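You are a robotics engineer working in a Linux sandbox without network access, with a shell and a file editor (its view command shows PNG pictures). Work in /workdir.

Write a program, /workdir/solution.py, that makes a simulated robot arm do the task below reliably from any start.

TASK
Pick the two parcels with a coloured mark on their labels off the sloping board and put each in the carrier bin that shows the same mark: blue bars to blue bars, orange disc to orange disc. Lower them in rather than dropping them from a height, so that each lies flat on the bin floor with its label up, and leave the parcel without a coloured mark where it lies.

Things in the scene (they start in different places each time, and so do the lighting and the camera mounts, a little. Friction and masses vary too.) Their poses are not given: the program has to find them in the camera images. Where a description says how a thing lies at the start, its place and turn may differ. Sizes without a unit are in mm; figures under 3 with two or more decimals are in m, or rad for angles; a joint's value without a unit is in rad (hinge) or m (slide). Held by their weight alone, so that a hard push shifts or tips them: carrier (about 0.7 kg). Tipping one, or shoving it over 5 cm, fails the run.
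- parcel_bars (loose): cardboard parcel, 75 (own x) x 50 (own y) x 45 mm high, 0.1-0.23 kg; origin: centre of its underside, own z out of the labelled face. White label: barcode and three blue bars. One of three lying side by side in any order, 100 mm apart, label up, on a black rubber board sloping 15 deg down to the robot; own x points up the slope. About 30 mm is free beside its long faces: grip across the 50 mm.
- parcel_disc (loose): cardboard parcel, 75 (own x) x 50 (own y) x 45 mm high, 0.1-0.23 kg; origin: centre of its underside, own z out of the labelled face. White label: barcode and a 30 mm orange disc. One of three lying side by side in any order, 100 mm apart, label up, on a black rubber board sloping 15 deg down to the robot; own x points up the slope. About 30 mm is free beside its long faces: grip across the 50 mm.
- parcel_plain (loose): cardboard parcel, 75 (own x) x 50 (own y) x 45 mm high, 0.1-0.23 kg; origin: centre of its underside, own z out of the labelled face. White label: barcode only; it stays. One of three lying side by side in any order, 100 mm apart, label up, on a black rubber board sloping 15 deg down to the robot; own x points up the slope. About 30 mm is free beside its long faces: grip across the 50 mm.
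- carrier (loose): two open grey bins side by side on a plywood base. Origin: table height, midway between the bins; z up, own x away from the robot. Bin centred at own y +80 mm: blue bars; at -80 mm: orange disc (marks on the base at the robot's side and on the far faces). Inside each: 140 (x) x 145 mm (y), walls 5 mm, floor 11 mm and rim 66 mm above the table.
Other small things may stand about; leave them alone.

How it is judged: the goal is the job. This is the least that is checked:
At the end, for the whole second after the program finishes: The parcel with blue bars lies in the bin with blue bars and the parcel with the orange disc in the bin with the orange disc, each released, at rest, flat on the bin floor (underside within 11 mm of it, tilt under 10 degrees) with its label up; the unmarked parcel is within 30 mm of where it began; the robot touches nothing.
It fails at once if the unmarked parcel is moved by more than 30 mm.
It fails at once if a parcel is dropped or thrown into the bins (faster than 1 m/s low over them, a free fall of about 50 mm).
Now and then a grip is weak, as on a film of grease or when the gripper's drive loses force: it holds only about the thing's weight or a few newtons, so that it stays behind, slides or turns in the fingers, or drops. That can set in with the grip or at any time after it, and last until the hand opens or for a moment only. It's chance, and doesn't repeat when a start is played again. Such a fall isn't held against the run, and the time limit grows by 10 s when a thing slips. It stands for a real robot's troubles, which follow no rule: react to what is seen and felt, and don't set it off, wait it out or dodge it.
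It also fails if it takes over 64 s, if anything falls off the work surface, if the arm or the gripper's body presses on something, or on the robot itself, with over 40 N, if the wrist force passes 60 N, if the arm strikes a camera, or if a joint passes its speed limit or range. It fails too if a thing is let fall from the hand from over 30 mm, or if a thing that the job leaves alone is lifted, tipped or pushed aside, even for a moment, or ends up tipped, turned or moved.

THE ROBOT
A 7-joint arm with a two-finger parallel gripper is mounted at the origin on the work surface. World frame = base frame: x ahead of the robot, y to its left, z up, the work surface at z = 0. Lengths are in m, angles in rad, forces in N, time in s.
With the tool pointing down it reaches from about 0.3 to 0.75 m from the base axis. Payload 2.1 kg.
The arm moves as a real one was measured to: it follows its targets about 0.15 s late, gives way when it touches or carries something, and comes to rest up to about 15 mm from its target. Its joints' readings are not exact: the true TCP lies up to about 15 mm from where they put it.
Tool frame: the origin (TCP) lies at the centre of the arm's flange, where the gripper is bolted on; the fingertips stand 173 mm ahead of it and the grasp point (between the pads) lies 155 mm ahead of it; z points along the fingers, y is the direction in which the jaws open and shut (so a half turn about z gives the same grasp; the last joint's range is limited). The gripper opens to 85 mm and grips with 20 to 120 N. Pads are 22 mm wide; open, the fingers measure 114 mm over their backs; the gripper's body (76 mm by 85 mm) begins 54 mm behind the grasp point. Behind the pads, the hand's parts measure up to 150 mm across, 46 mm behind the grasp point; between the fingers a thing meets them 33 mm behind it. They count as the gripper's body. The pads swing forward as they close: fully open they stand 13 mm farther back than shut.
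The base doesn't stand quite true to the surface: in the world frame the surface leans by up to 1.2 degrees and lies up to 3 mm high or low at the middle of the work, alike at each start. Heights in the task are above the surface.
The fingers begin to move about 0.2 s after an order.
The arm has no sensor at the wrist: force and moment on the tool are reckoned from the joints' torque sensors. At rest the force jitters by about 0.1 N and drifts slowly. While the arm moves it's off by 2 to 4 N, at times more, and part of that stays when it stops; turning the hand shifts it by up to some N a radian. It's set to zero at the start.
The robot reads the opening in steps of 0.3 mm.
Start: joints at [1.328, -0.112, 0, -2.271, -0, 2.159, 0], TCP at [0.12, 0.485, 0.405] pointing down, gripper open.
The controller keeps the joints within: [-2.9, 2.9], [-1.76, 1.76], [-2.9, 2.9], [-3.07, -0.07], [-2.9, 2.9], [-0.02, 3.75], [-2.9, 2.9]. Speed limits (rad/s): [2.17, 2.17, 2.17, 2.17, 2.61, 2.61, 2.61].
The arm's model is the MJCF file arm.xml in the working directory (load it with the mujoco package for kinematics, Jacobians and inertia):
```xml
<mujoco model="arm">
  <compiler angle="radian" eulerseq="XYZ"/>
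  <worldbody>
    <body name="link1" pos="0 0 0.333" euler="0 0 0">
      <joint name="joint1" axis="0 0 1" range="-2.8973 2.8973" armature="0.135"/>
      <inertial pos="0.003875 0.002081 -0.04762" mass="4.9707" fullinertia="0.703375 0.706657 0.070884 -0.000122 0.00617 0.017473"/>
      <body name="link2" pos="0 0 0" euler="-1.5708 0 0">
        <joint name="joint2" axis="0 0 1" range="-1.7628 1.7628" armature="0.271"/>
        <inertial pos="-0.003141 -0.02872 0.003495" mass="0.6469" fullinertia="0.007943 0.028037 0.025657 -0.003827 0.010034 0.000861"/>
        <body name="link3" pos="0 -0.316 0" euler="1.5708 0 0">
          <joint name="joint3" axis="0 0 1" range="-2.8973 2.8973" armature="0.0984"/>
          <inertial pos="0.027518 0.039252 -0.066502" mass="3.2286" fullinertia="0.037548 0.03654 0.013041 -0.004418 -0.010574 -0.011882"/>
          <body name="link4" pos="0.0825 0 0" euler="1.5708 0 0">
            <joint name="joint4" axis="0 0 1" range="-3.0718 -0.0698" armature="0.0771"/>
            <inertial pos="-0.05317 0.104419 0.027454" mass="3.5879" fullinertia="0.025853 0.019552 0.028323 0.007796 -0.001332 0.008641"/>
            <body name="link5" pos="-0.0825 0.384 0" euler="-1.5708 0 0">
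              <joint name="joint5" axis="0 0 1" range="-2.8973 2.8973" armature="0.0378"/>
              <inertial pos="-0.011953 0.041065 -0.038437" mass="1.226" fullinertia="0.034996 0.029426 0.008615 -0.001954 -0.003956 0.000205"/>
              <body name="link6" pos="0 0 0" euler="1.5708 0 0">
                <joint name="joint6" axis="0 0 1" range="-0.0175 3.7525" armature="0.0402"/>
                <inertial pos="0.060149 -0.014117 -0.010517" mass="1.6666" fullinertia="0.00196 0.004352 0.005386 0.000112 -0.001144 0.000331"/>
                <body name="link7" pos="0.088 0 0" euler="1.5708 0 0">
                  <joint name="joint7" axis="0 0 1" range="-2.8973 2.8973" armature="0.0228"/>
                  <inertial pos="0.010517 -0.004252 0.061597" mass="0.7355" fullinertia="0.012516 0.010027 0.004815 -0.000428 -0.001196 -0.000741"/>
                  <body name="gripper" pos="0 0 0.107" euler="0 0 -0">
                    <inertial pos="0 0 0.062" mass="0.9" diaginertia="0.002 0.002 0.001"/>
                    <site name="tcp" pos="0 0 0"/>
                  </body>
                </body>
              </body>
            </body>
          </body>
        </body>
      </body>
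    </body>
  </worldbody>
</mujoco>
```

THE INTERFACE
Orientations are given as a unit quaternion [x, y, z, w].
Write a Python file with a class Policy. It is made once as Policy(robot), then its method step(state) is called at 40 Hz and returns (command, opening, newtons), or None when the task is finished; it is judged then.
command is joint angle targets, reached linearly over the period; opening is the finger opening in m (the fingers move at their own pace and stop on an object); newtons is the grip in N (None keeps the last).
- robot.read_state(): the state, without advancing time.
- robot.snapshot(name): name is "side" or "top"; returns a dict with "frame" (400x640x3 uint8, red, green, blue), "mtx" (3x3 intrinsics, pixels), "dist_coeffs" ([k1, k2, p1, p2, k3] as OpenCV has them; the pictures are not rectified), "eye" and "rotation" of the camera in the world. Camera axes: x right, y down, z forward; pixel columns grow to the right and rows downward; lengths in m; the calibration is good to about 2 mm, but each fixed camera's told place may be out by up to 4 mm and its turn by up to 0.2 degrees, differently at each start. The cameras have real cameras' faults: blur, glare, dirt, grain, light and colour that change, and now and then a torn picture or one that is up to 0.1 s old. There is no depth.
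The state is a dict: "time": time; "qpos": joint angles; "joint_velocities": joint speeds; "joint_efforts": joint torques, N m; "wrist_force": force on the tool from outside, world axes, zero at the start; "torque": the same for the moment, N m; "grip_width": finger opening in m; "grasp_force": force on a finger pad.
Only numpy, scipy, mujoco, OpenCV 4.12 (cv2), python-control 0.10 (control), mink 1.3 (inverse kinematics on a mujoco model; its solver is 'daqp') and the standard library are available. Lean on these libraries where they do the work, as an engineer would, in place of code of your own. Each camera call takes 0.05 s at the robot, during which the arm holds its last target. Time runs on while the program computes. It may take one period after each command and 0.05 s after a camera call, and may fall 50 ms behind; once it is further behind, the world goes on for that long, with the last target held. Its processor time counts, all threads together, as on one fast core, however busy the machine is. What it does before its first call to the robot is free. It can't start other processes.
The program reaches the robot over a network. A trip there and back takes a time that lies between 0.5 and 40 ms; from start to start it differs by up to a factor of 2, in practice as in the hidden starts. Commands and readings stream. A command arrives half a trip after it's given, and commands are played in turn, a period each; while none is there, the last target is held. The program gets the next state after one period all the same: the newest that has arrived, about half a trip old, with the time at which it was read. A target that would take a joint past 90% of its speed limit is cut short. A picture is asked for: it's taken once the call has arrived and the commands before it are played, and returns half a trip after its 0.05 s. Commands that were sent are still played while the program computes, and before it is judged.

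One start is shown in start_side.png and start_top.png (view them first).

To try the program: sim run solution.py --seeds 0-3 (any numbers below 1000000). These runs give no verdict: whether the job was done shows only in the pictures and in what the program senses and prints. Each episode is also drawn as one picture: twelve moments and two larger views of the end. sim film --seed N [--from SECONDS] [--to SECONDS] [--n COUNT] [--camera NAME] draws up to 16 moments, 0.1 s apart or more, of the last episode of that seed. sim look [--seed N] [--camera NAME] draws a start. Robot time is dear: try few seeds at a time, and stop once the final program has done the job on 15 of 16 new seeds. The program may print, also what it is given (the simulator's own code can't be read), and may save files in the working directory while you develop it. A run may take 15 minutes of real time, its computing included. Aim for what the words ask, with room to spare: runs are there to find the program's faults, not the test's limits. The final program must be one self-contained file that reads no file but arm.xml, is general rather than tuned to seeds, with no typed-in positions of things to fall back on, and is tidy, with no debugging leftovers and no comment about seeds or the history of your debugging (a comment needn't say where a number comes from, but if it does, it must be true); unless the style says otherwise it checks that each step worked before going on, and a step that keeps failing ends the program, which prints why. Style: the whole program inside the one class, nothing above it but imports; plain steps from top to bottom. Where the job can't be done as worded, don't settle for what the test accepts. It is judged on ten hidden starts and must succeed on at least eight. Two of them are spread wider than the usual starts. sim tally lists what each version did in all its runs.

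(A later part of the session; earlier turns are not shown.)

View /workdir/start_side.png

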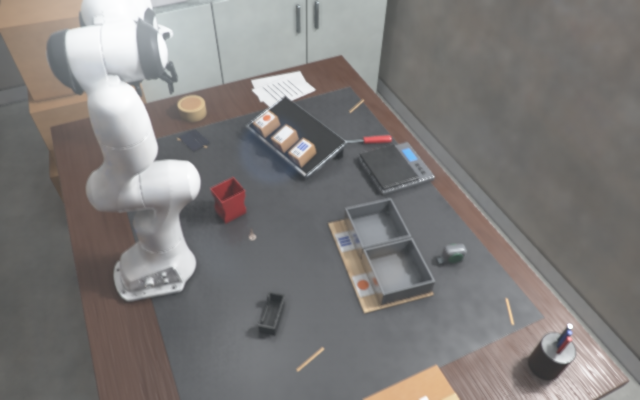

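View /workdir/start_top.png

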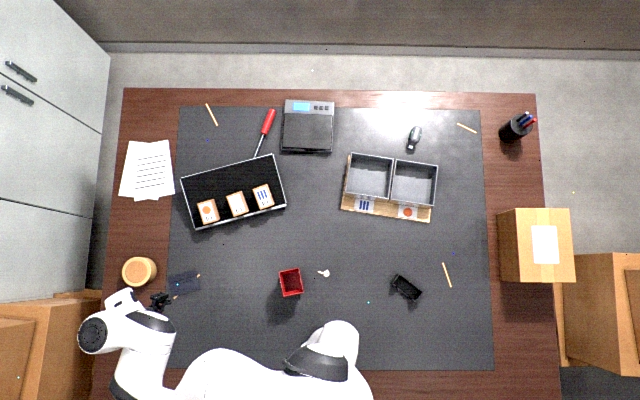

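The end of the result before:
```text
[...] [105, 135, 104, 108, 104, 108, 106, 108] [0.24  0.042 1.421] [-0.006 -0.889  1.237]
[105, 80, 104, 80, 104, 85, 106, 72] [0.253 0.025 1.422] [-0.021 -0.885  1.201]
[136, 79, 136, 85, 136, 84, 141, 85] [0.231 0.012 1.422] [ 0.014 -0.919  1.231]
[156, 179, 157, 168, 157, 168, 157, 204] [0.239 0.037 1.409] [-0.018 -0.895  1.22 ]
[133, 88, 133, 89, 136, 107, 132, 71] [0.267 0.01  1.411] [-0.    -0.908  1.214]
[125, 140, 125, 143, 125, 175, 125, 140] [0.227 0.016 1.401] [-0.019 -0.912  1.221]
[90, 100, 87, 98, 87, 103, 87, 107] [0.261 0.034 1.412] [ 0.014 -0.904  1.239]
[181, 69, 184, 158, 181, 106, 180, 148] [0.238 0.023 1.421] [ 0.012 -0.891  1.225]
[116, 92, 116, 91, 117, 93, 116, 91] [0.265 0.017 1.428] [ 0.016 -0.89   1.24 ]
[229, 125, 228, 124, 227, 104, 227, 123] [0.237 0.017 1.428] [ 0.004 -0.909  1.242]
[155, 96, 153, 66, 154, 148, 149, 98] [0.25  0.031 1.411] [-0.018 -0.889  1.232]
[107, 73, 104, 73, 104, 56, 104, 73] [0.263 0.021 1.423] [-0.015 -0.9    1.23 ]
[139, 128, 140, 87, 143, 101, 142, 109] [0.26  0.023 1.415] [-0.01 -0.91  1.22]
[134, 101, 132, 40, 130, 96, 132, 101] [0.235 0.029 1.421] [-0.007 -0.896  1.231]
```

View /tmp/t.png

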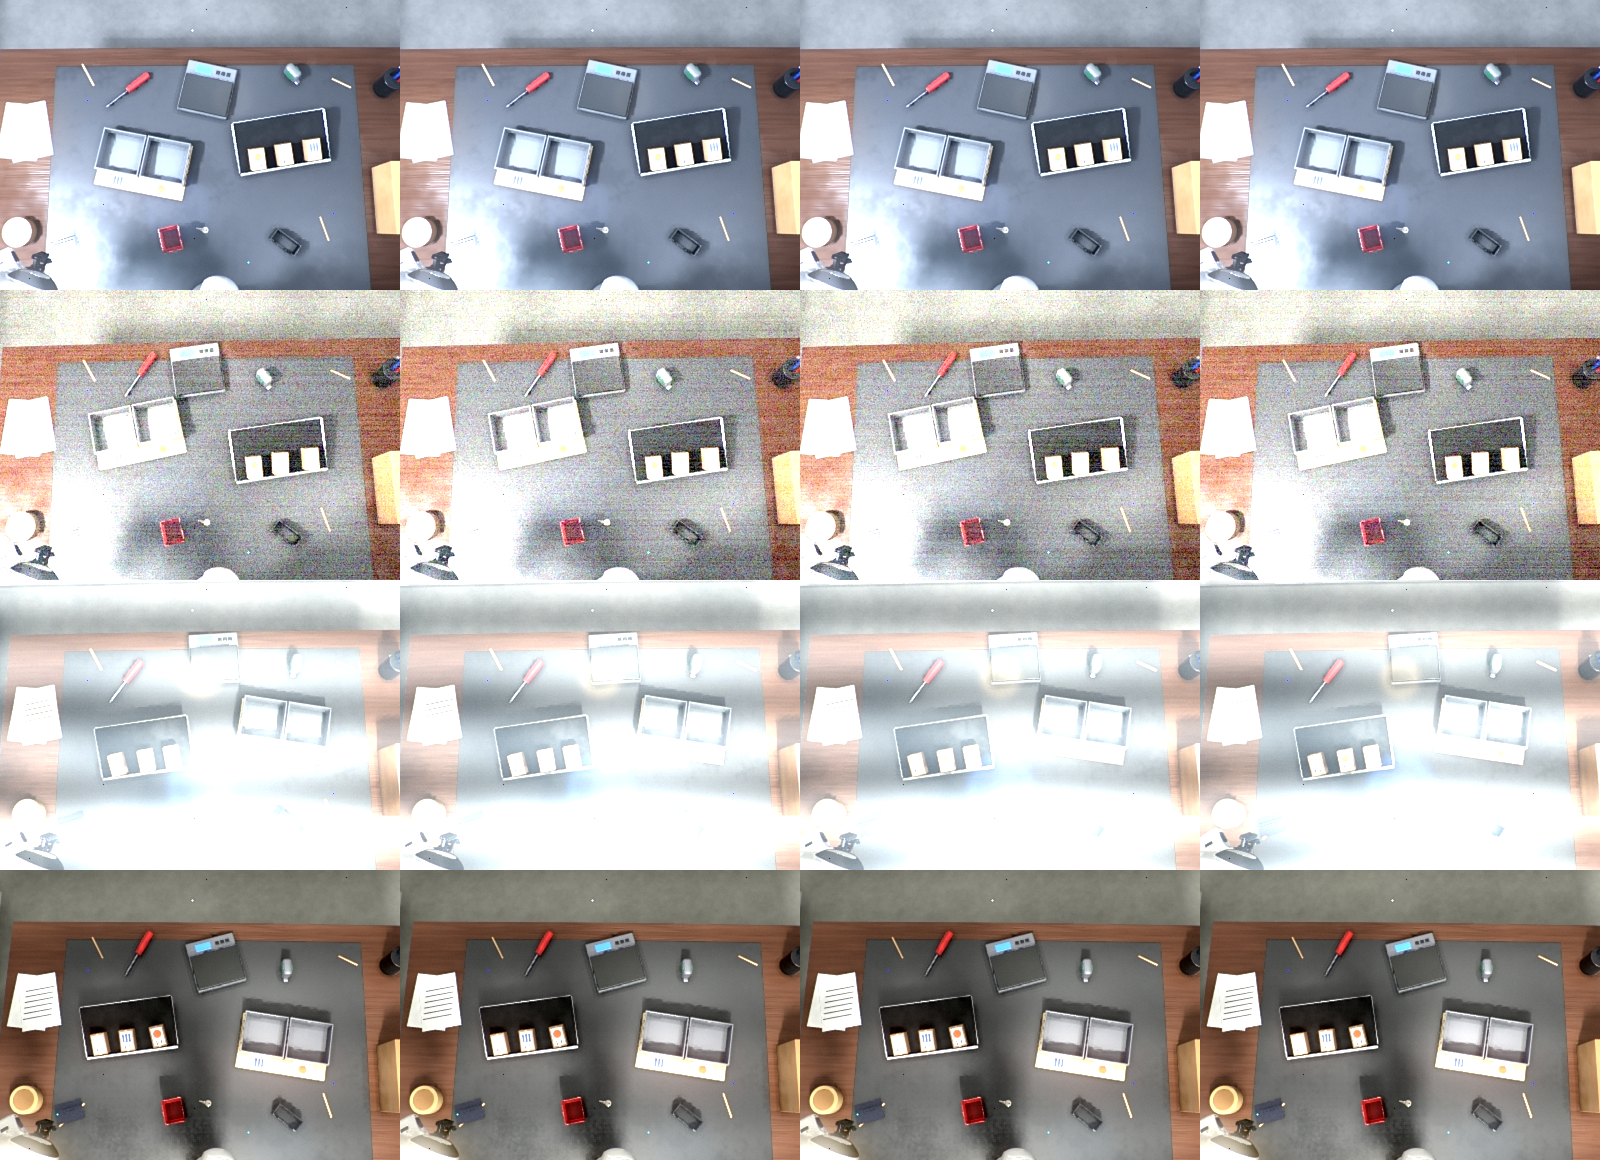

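```bash
cd /workdir; mkdir -p dev; cat > dev/c.py <<'E'
import glob,pickle,cv2,numpy as np
from scipy.spatial.transform import Rotation as Rot
def load(pat='/workdir/data/g*.pkl'):
    D=[]
    for f in sorted(glob.glob(pat)):
        st,o=pickle.load(open(f,'rb'))
        d={}
        for nm in('top','side'):
            L=[x for n,x in o if n==nm]
            c=dict(L[0]); c['img']=np.mean([x['frame'] for x in L],0).astype(np.float32); c['R']=Rot.from_quat(c['rotation']).as_matrix(); c['all']=L
            d[nm]=c
        D.append(d)
    return D
def proj(c,P):
    p=(np.asarray(P,float)-c['eye'])@c['R']
    x=p[...,0]/p[...,2];y=p[...,1]/p[...,2]
    k1,k2,p1,p2,k3=c['dist_coeffs'];r=x*x+y*y;f=1+r*(k1+r*(k2+r*k3))
    X=x*f+2*p1*x*y+p2*(r+2*x*x);Y=y*f+p1*(r+2*y*y)+2*p2*x*y
    K=c['mtx'];return np.stack([K[0,0]*X+K[0,2],K[1,1]*Y+K[1,2]],-1)
def ortho(c,o,ex,ey,hx,hy,res,img=None):
    a=np.arange(hx,-hx,-res);b=np.arange(hy,-hy,-res)
    P=np.array(o)+a[:,None,None]*np.array(ex)+b[None,:,None]*np.array(ey)
    uv=proj(c,P).astype(np.float32)
    return cv2.remap(c['img'] if img is None else img,uv[...,0],uv[...,1],cv2.INTER_CUBIC)
def ray(c,uv):
    p=cv2.undistortPoints(np.array([[uv]],float),c['mtx'],c['dist_coeffs'])[0,0]
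    d=c['R']@np.r_[p,1];return d/np.linalg.norm(d)
def tri(d,ut,us):
    A=np.zeros((3,3));b=np.zeros(3)
    for c,u in((d['top'],ut),(d['side'],us)):
        r=ray(c,u);M=np.eye(3)-np.outer(r,r);A+=M;b+=M@c['eye']
    return np.linalg.solve(A,b)
def save(p,im): cv2.imwrite(p,np.clip(im,0,255).astype(np.uint8)[...,::-1])
E
cd dev; python -c "
from c import *
D=load()
d=D[3]
z=lambda im,x,y,w,h:cv2.resize(im[y:y+h,x:x+w],None,fx=10,fy=10,interpolation=cv2.INTER_CUBIC)
save('/tmp/a.png',np.vstack([z(d['top']['img'],320,140,150,80),z(d['side']['img']*1.5,300,180,150,130)]))
d=D[13];
save('/tmp/b.png',np.vstack([z(D[7]['top']['img'],180,120,150,90),z(D[8]['side']['img']*1.3,300,210,150,140)]))
"
```

View /tmp/a.png

View /tmp/b.png

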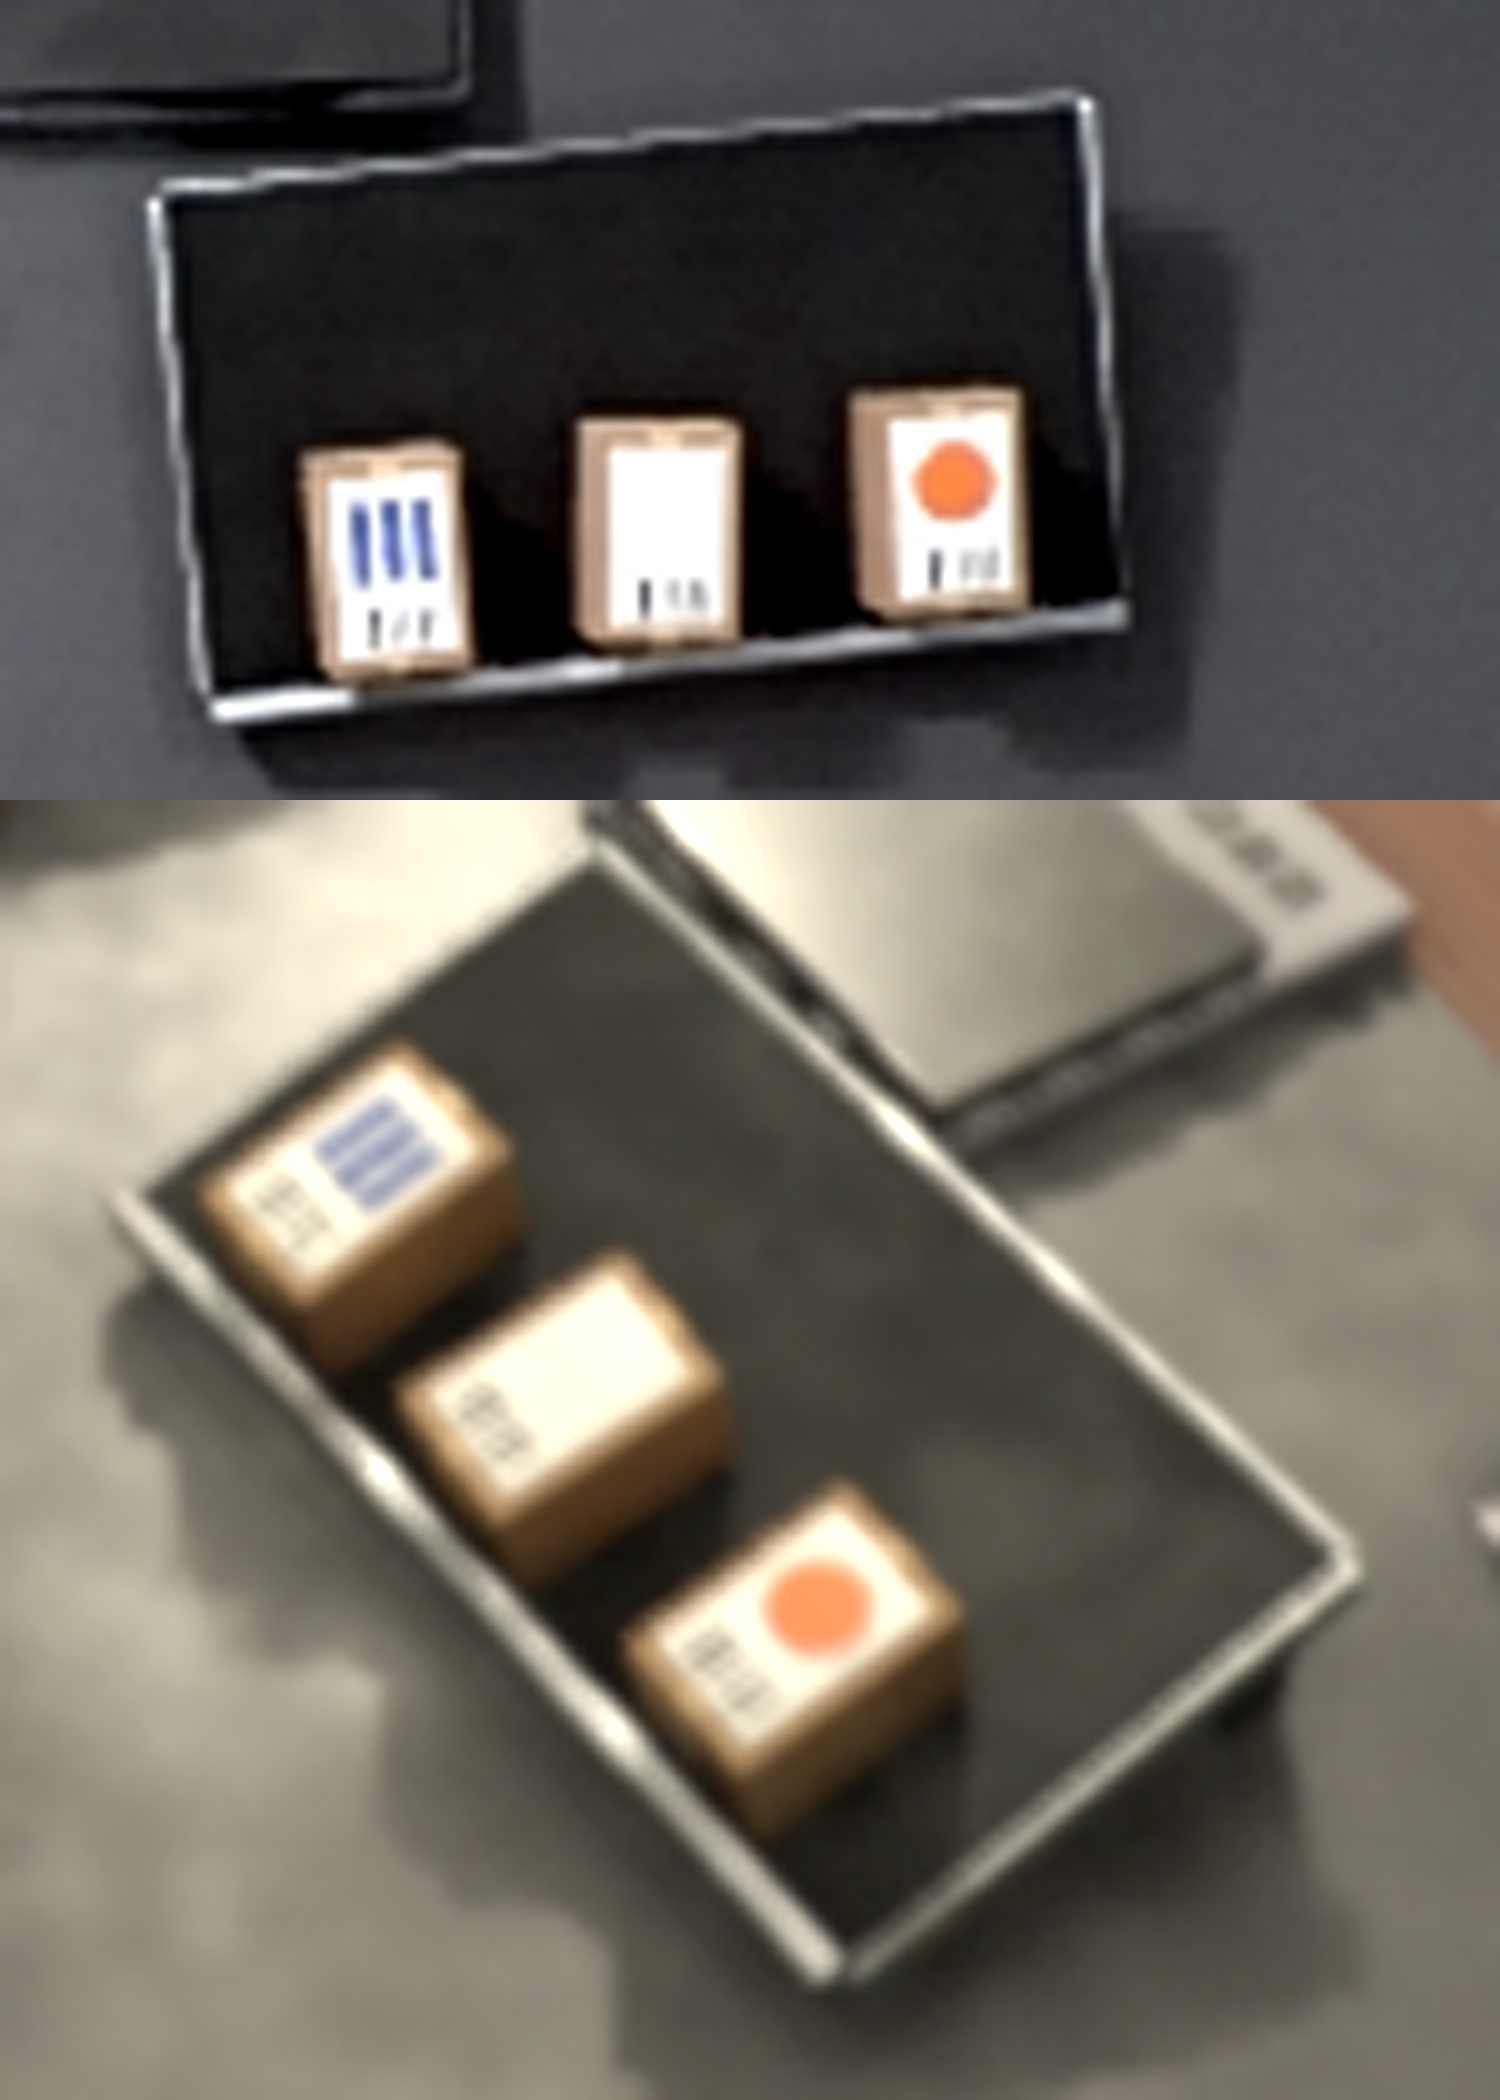

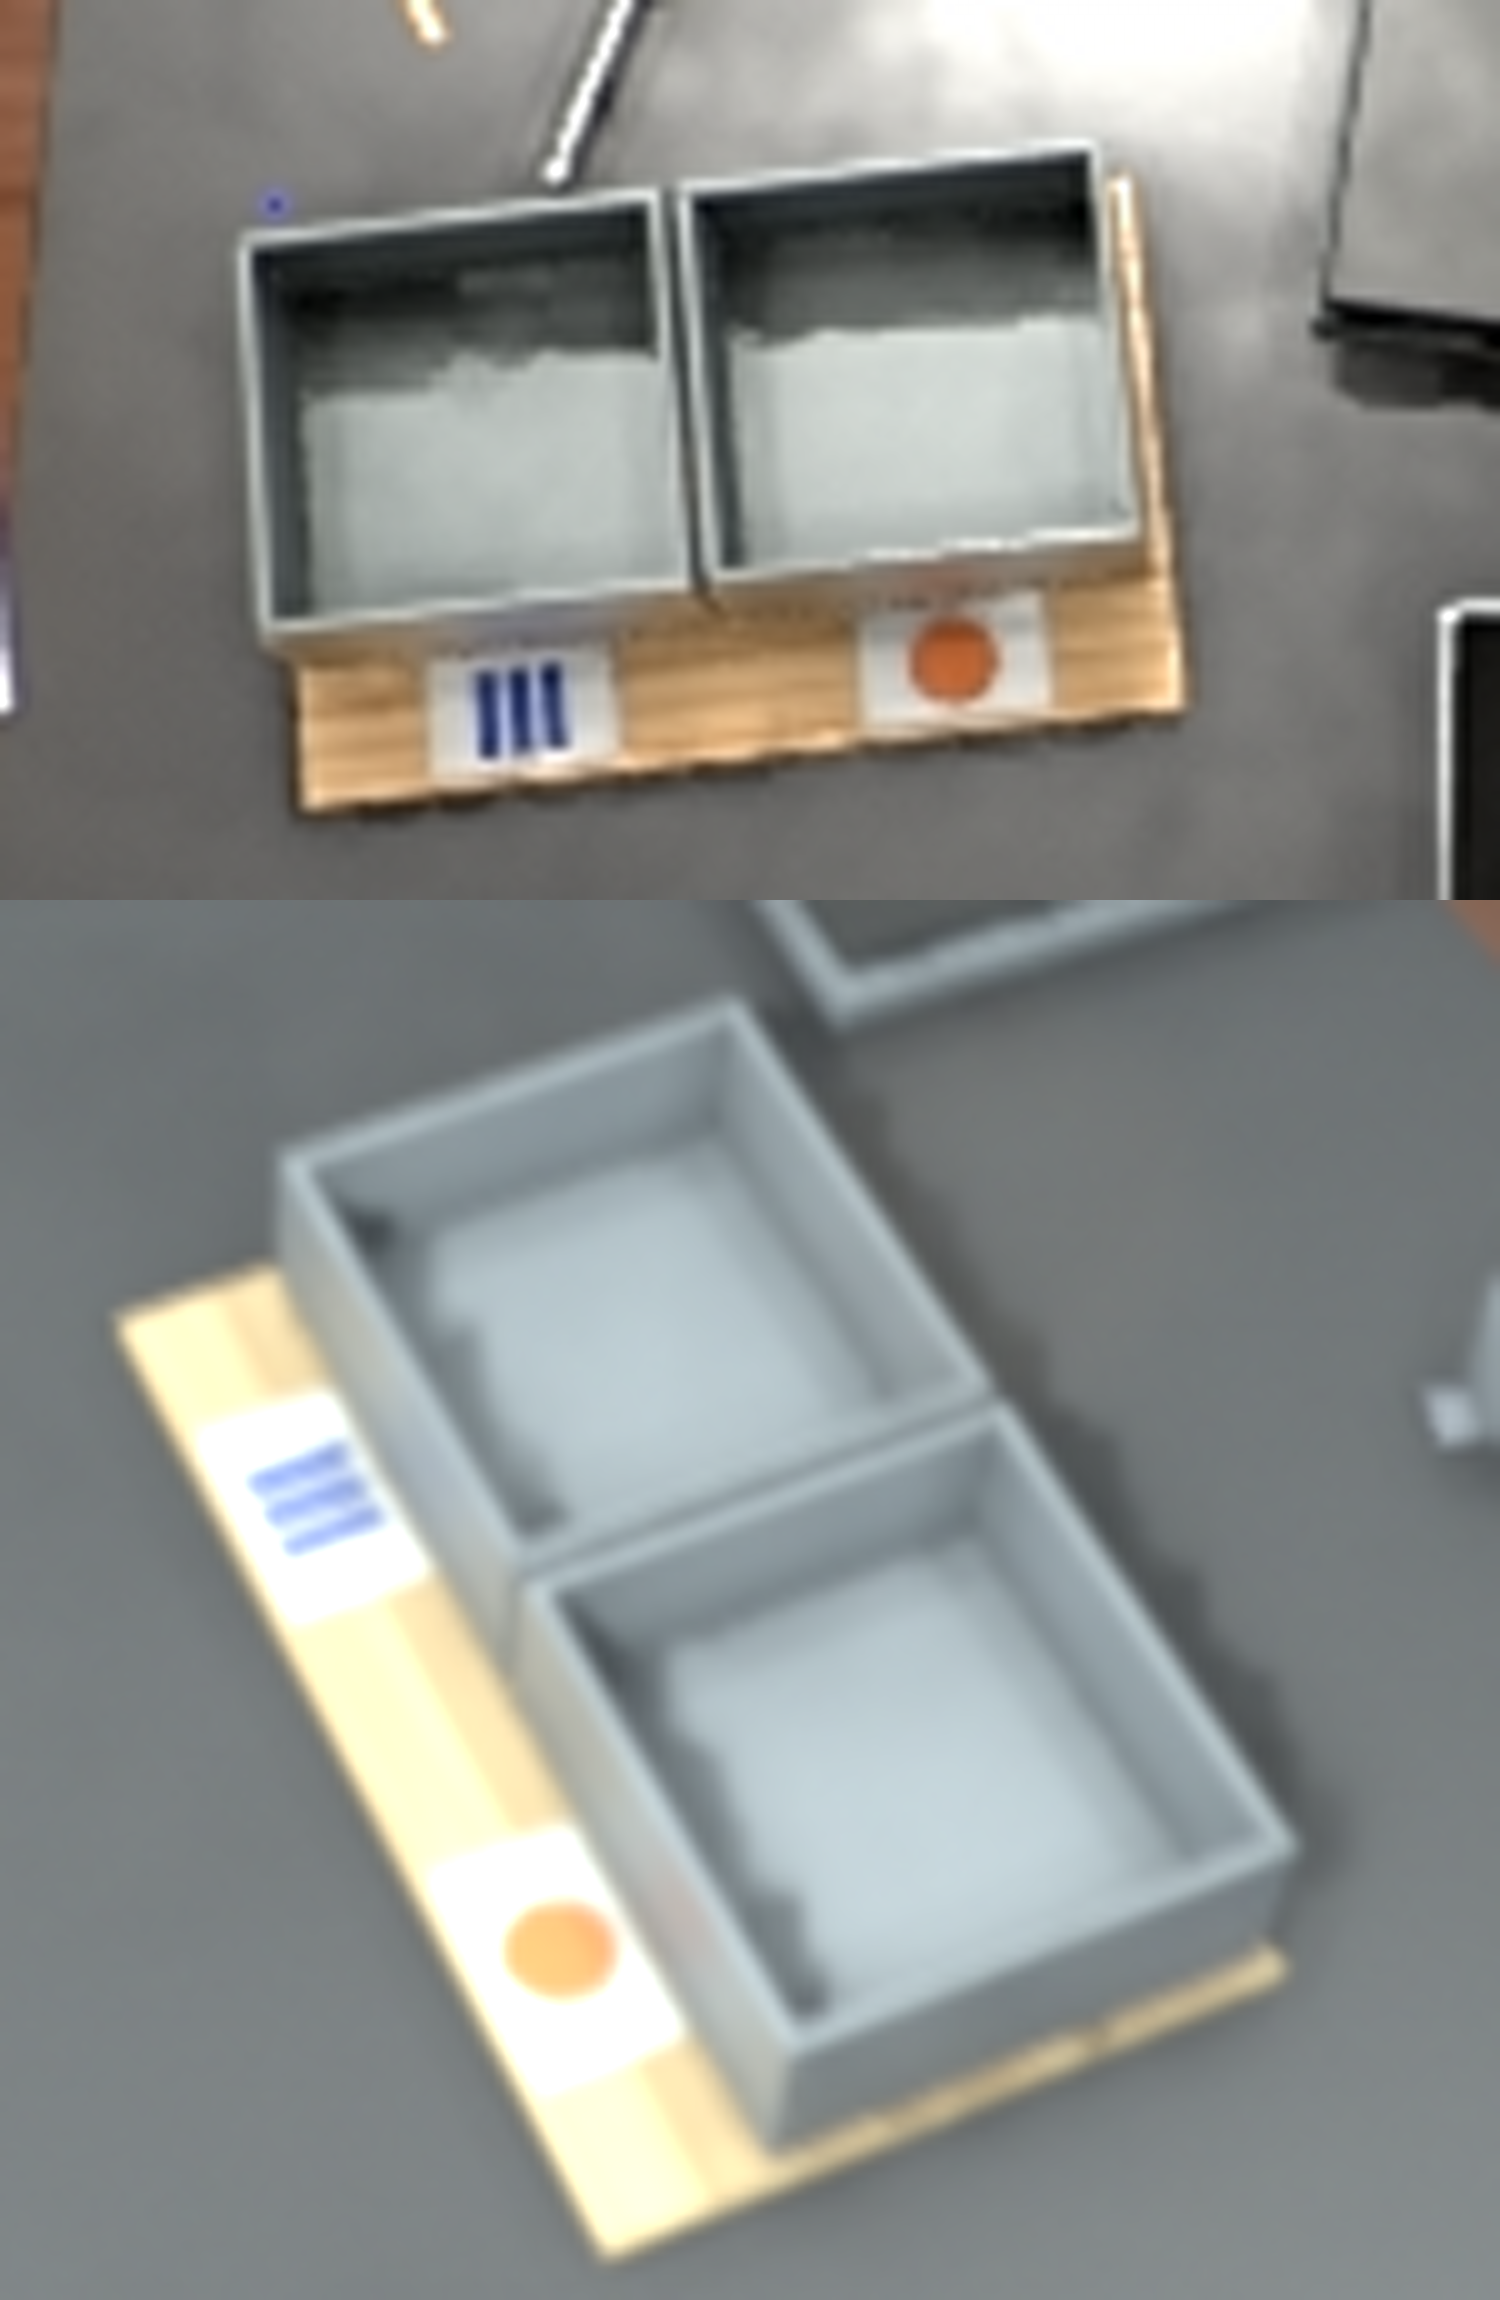

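```bash
cd /workdir/dev; python -c "
from c import *
np.set_printoptions(precision=4,suppress=True)
D=load();d=D[3]
T=lambda x,y:(320+x/10-.45,140+y/10-.45);S=lambda x,y:(300+x/10-.45,180+(y-800)/10-.45)
P={}
for n,a,b in [('disc',(955,480),(818,1608)),('bars',(392,540),(378,1153)),('nl',(212,715),(110,1200)),('nr',(1128,618),(835,1980)),('fl',(155,192),(600,845)),('fr',(1088,95),(1358,1565))]:
    P[n]=tri(d,T(*a),S(*b));print(n,P[n])
for a,b in(('nl','nr'),('fl','fr'),('nl','fl'),('nr','fr'),('disc','bars')):print(a,b,np.linalg.norm(P[a]-P[b]))
c=D[7]['top']
def onz(x,y,z):
    r=ray(c,(180+x/10-.45,120+y/10-.45));return c['eye']+r*(z-c['eye'][2])/r[2]
rim=np.array([onz(*p,.066) for p in((243,240),(1095,145),(1137,533),(265,632))]);o=rim.mean(0)
ey=rim[0]-rim[1]+rim[3]-rim[2];print(np.linalg.norm(ey)/2);ey/=np.linalg.norm(ey);ex=np.cross(ey,[0,0,1])
for n,p in dict(bars=(523,712),disc=(954,660),c1=(300,810),c2=(1187,710),c3=(1130,175),l1=(428,660),l2=(620,765),l3=(858,612),l4=(1052,712),b1=(475,672),b2=(570,748),d1=(908,664),d2=(1000,656)).items():
    v=onz(*p,.008)-o;print(n,round(v@ex,4),round(v@ey,4))
ey=P['bars']-P['disc'];ey[2]=0;ey/=np.linalg.norm(ey);ex=np.cross(ey,[0,0,1]);ex=ex*np.cos(.2618)+np.array([0,0,np.sin(.2618)])
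o=(P['bars']+P['disc'])/2
n=np.cross(ex,ey)
for k in P: print(k,(P[k]-o)@np.c_[ex,ey,n])
save('/tmp/a.png',np.vstack([ortho(d[k],o,ex,ey,.06,.15,.0002) for k in d]))
"
```

View /tmp/a.png

```text
disc [ 0.527  -0.2824  0.0892]
bars [ 0.5024 -0.087   0.0844]
nl [ 0.4472 -0.0276  0.0297]
nr [ 0.4899 -0.3569  0.0375]
fl [ 0.6288 -0.0026  0.0746]
fr [ 0.6696 -0.3336  0.0822]
nl nr 0.3321659794904797
fl fr 0.3336820683581797
nl fl 0.18867654737156883
nr fr 0.18666454373218794
disc bars 0.19703417726645328
0.3086492344981962
bars -0.098 0.0782
disc -0.0967 -0.0803
c1 -0.1251 0.1618
c2 -0.1252 -0.1631
c3 0.0823 -0.1626
l1 -0.0744 0.1116
l2 -0.1218 0.0443
l3 -0.0746 -0.0469
l4 -0.1203 -0.1141
b1 -0.0809 0.0947
b2 -0.1134 0.062
d1 -0.0963 -0.0635
d2 -0.0972 -0.0972
disc [ 0.0006 -0.0985  0.0023]
bars [-0.0006  0.0985 -0.0023]
nl [-0.0605  0.1643 -0.0429]
nr [-0.0573 -0.1678 -0.0358]
fl [ 0.1281  0.1665 -0.047 ]
fr [ 0.1293 -0.1671 -0.0395]
```

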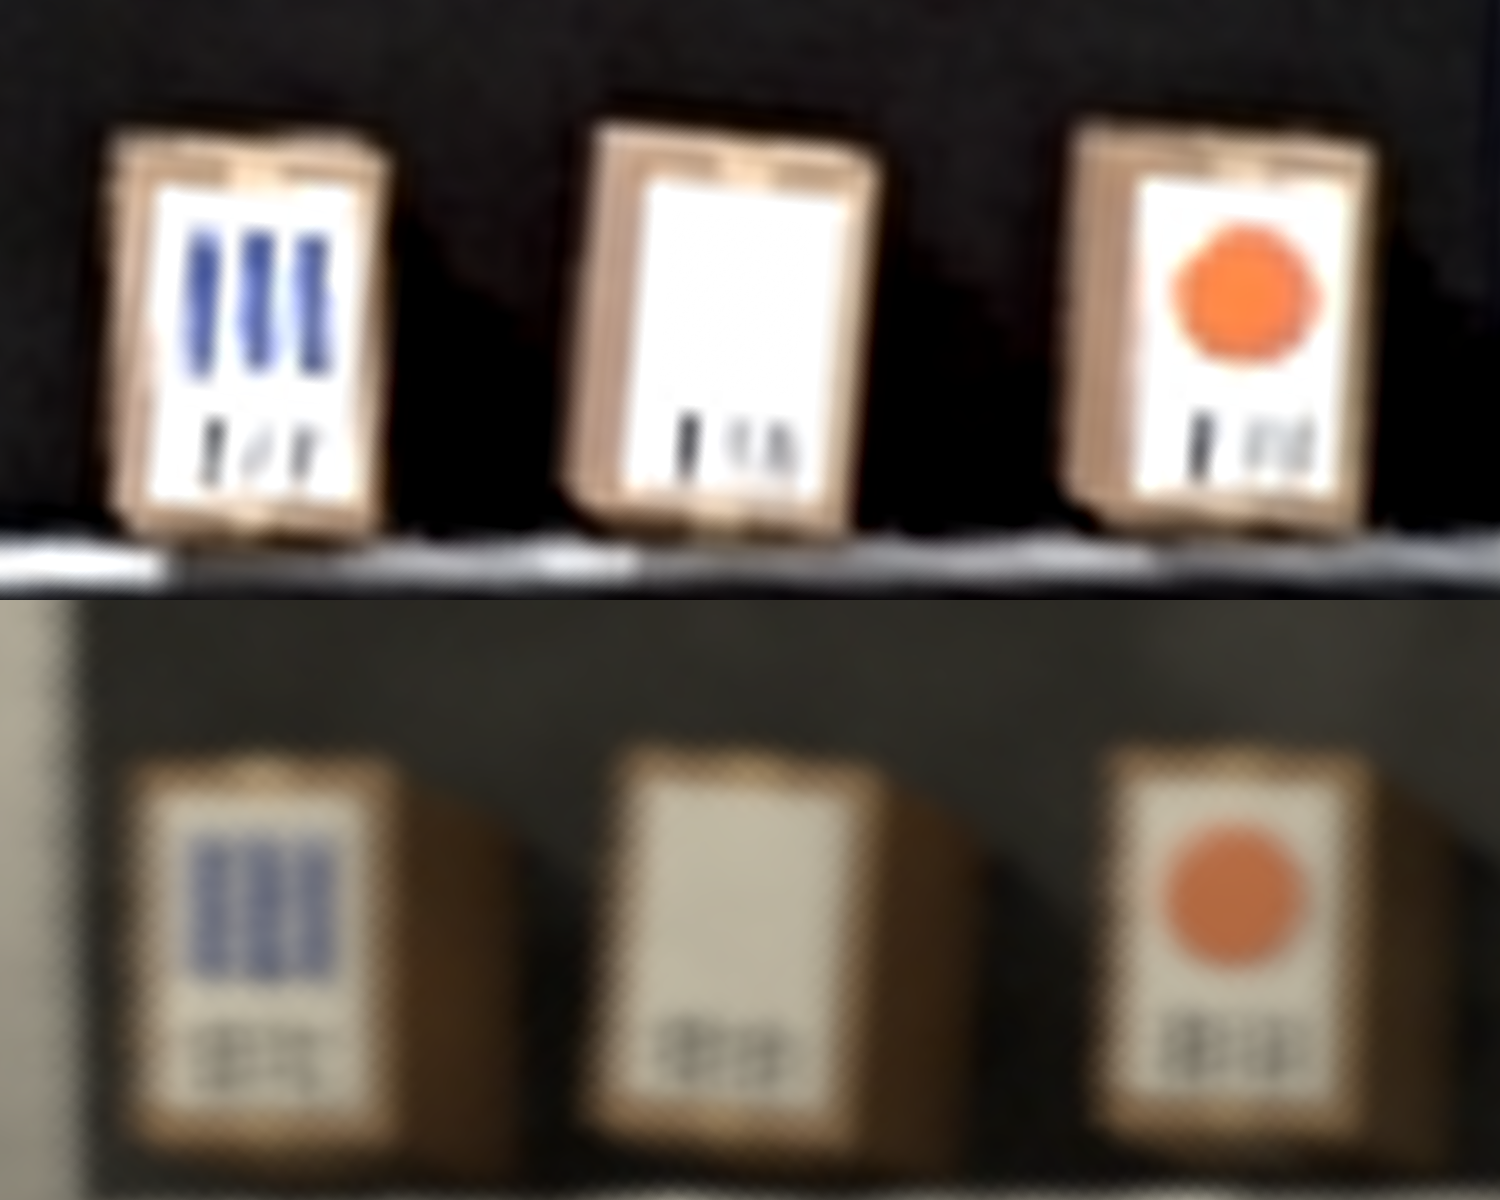

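```bash
cd /workdir/dev; python -c "
from c import *
D=load();W=[]
for i,d in enumerate(D):
  for k,c in d.items():
    g=[cv2.GaussianBlur(x['frame'].mean(2).astype(np.float32),(0,0),1.2) for x in c['all']]
    g=[a-cv2.GaussianBlur(a,(0,0),4) for a in g];g=[a/a.std() for a in g];m=np.median(g,0)
    s=[np.corrcoef(a.ravel(),m.ravel())[0,1] for a in g]
    sh=[np.round(cv2.phaseCorrelate(a.astype(float),m.astype(float))[0],2).tolist() for a in g]
    print(i,k,np.round(s,3),sh)
    W+=[(a,x['frame']) for a,x in zip(s,c['all'])]
W.sort(key=lambda t:t[0])
save('/tmp/a.png',np.vstack([np.hstack([w[1] for w in W[j:j+2]]) for j in(0,2,4)]))
"
```

View /tmp/a.png

```text
0 top [1. 1. 1. 1.] [[0.0, 0.0], [0.01, -0.0], [0.0, 0.0], [-0.0, 0.0]]
0 side [1.    1.    1.    0.993] [[0.0, -0.0], [0.0, -0.0], [0.01, -0.0], [-0.04, -0.02]]
1 top [1. 1. 1. 1.] [[-0.0, 0.0], [0.0, 0.0], [-0.0, -0.0], [-0.0, 0.0]]
1 side [1.    1.    0.973 1.   ] [[0.01, -0.01], [0.0, -0.0], [-0.11, -0.02], [0.0, 0.0]]
2 top [0.99 0.99 0.99 0.99] [[0.01, 0.01], [-0.01, -0.0], [-0.0, -0.01], [-0.01, -0.01]]
2 side [0.985 1.    1.    1.   ] [[0.03, 0.02], [0.0, 0.0], [0.0, 0.0], [0.0, 0.0]]
3 top [0.999 0.999 0.999 0.999] [[0.0, -0.0], [0.0, 0.01], [-0.01, -0.0], [0.01, -0.0]]
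3 side [1.    1.    1.    0.999] [[0.01, 0.0], [0.01, -0.0], [-0.0, 0.01], [0.0, -0.01]]
4 top [0.999 1.    1.    0.999] [[-0.0, -0.0], [-0.0, -0.0], [-0.0, 0.0], [0.0, -0.01]]
4 side [0.99 0.99 0.99 0.99] [[-0.03, -0.0], [-0.01, -0.0], [-0.01, -0.0], [0.0, 0.01]]
5 top [1. 1. 1. 1.] [[0.0, -0.0], [0.01, -0.0], [0.01, 0.0], [0.01, 0.0]]
5 side [0.999 0.998 0.999 0.975] [[0.01, 0.0], [-0.01, -0.01], [-0.01, -0.01], [0.03, -0.0]]
6 top [0.983 0.984 0.984 0.985] [[-0.0, 0.0], [0.01, 0.0], [-0.0, 0.02], [0.01, 0.0]]
6 side [0.999 1.    0.985 0.982] [[-0.0, 0.01], [-0.0, 0.0], [0.08, 0.01], [-0.07, -0.02]]
7 top [1. 1. 1. 1.] [[0.0, -0.0], [-0.0, -0.0], [-0.0, -0.0], [-0.0, -0.0]]
7 side [1.    1.    0.976 1.   ] [[0.01, 0.0], [0.0, 0.0], [-0.03, 0.04], [0.0, 0.0]]
8 top [0.999 0.999 0.999 0.994] [[0.0, 0.01], [-0.0, 0.0], [-0.01, 0.0], [0.0, 0.01]]
8 side [1.    0.999 1.    0.999] [[-0.0, 0.0], [-0.02, 0.0], [0.01, 0.0], [0.03, 0.0]]
9 top [0.955 0.957 0.957 0.958] [[0.01, -0.01], [-0.01, 0.0], [0.01, -0.01], [-0.01, 0.0]]
9 side [0.951 0.979 0.989 0.99 ] [[-0.09, -0.04], [0.04, -0.0], [-0.05, -0.01], [0.02, 0.0]]
10 top [0.999 0.999 0.999 0.999] [[-0.0, 0.0], [0.0, 0.0], [0.0, 0.0], [0.0, 0.01]]
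10 side [0.999 1.    1.    0.998] [[0.0, 0.01], [-0.0, 0.0], [-0.0, -0.0], [0.01, 0.0]]
11 top [0.94  0.986 0.987 0.945] [[0.02, -0.06], [0.01, -0.01], [-0.02, 0.01], [-0.0, 0.03]]
11 side [0.99  0.997 0.987 0.989] [[0.02, -0.01], [0.02, 0.01], [-0.06, -0.02], [-0.0, 0.02]]
12 top [0.999 0.999 0.999 0.999] [[-0.0, 0.0], [0.0, 0.0], [0.0, -0.0], [-0.0, -0.0]]
12 side [0.997 0.997 0.976 0.994] [[0.0, -0.0], [-0.0, -0.01], [-0.08, 0.02], [0.01, -0.01]]
13 top [0.985 0.984 0.986 0.986] [[-0.01, 0.01], [0.0, 0.0], [0.01, 0.01], [0.01, 0.01]]
13 side [1.    1.    0.997 1.   ] [[-0.0, 0.0], [-0.0, 0.0], [-0.0, -0.0], [-0.0, 0.0]]
14 top [0.992 0.993 0.993 0.991] [[-0.0, 0.0], [-0.01, -0.0], [0.01, -0.01], [0.0, -0.01]]
14 side [0.989 0.993 0.999 0.999] [[-0.04, -0.01], [0.01, 0.01], [0.01, -0.0], [-0.0, 0.0]]
15 top [0.999 1.    0.999 1.   ] [[-0.0, 0.0], [0.01, 0.0], [-0.0, -0.0], [0.0, -0.0]]
15 side [1.    0.999 1.    1.   ] [[-0.0, 0.0], [-0.0, -0.01], [0.0, -0.0], [0.0, -0.0]]
```

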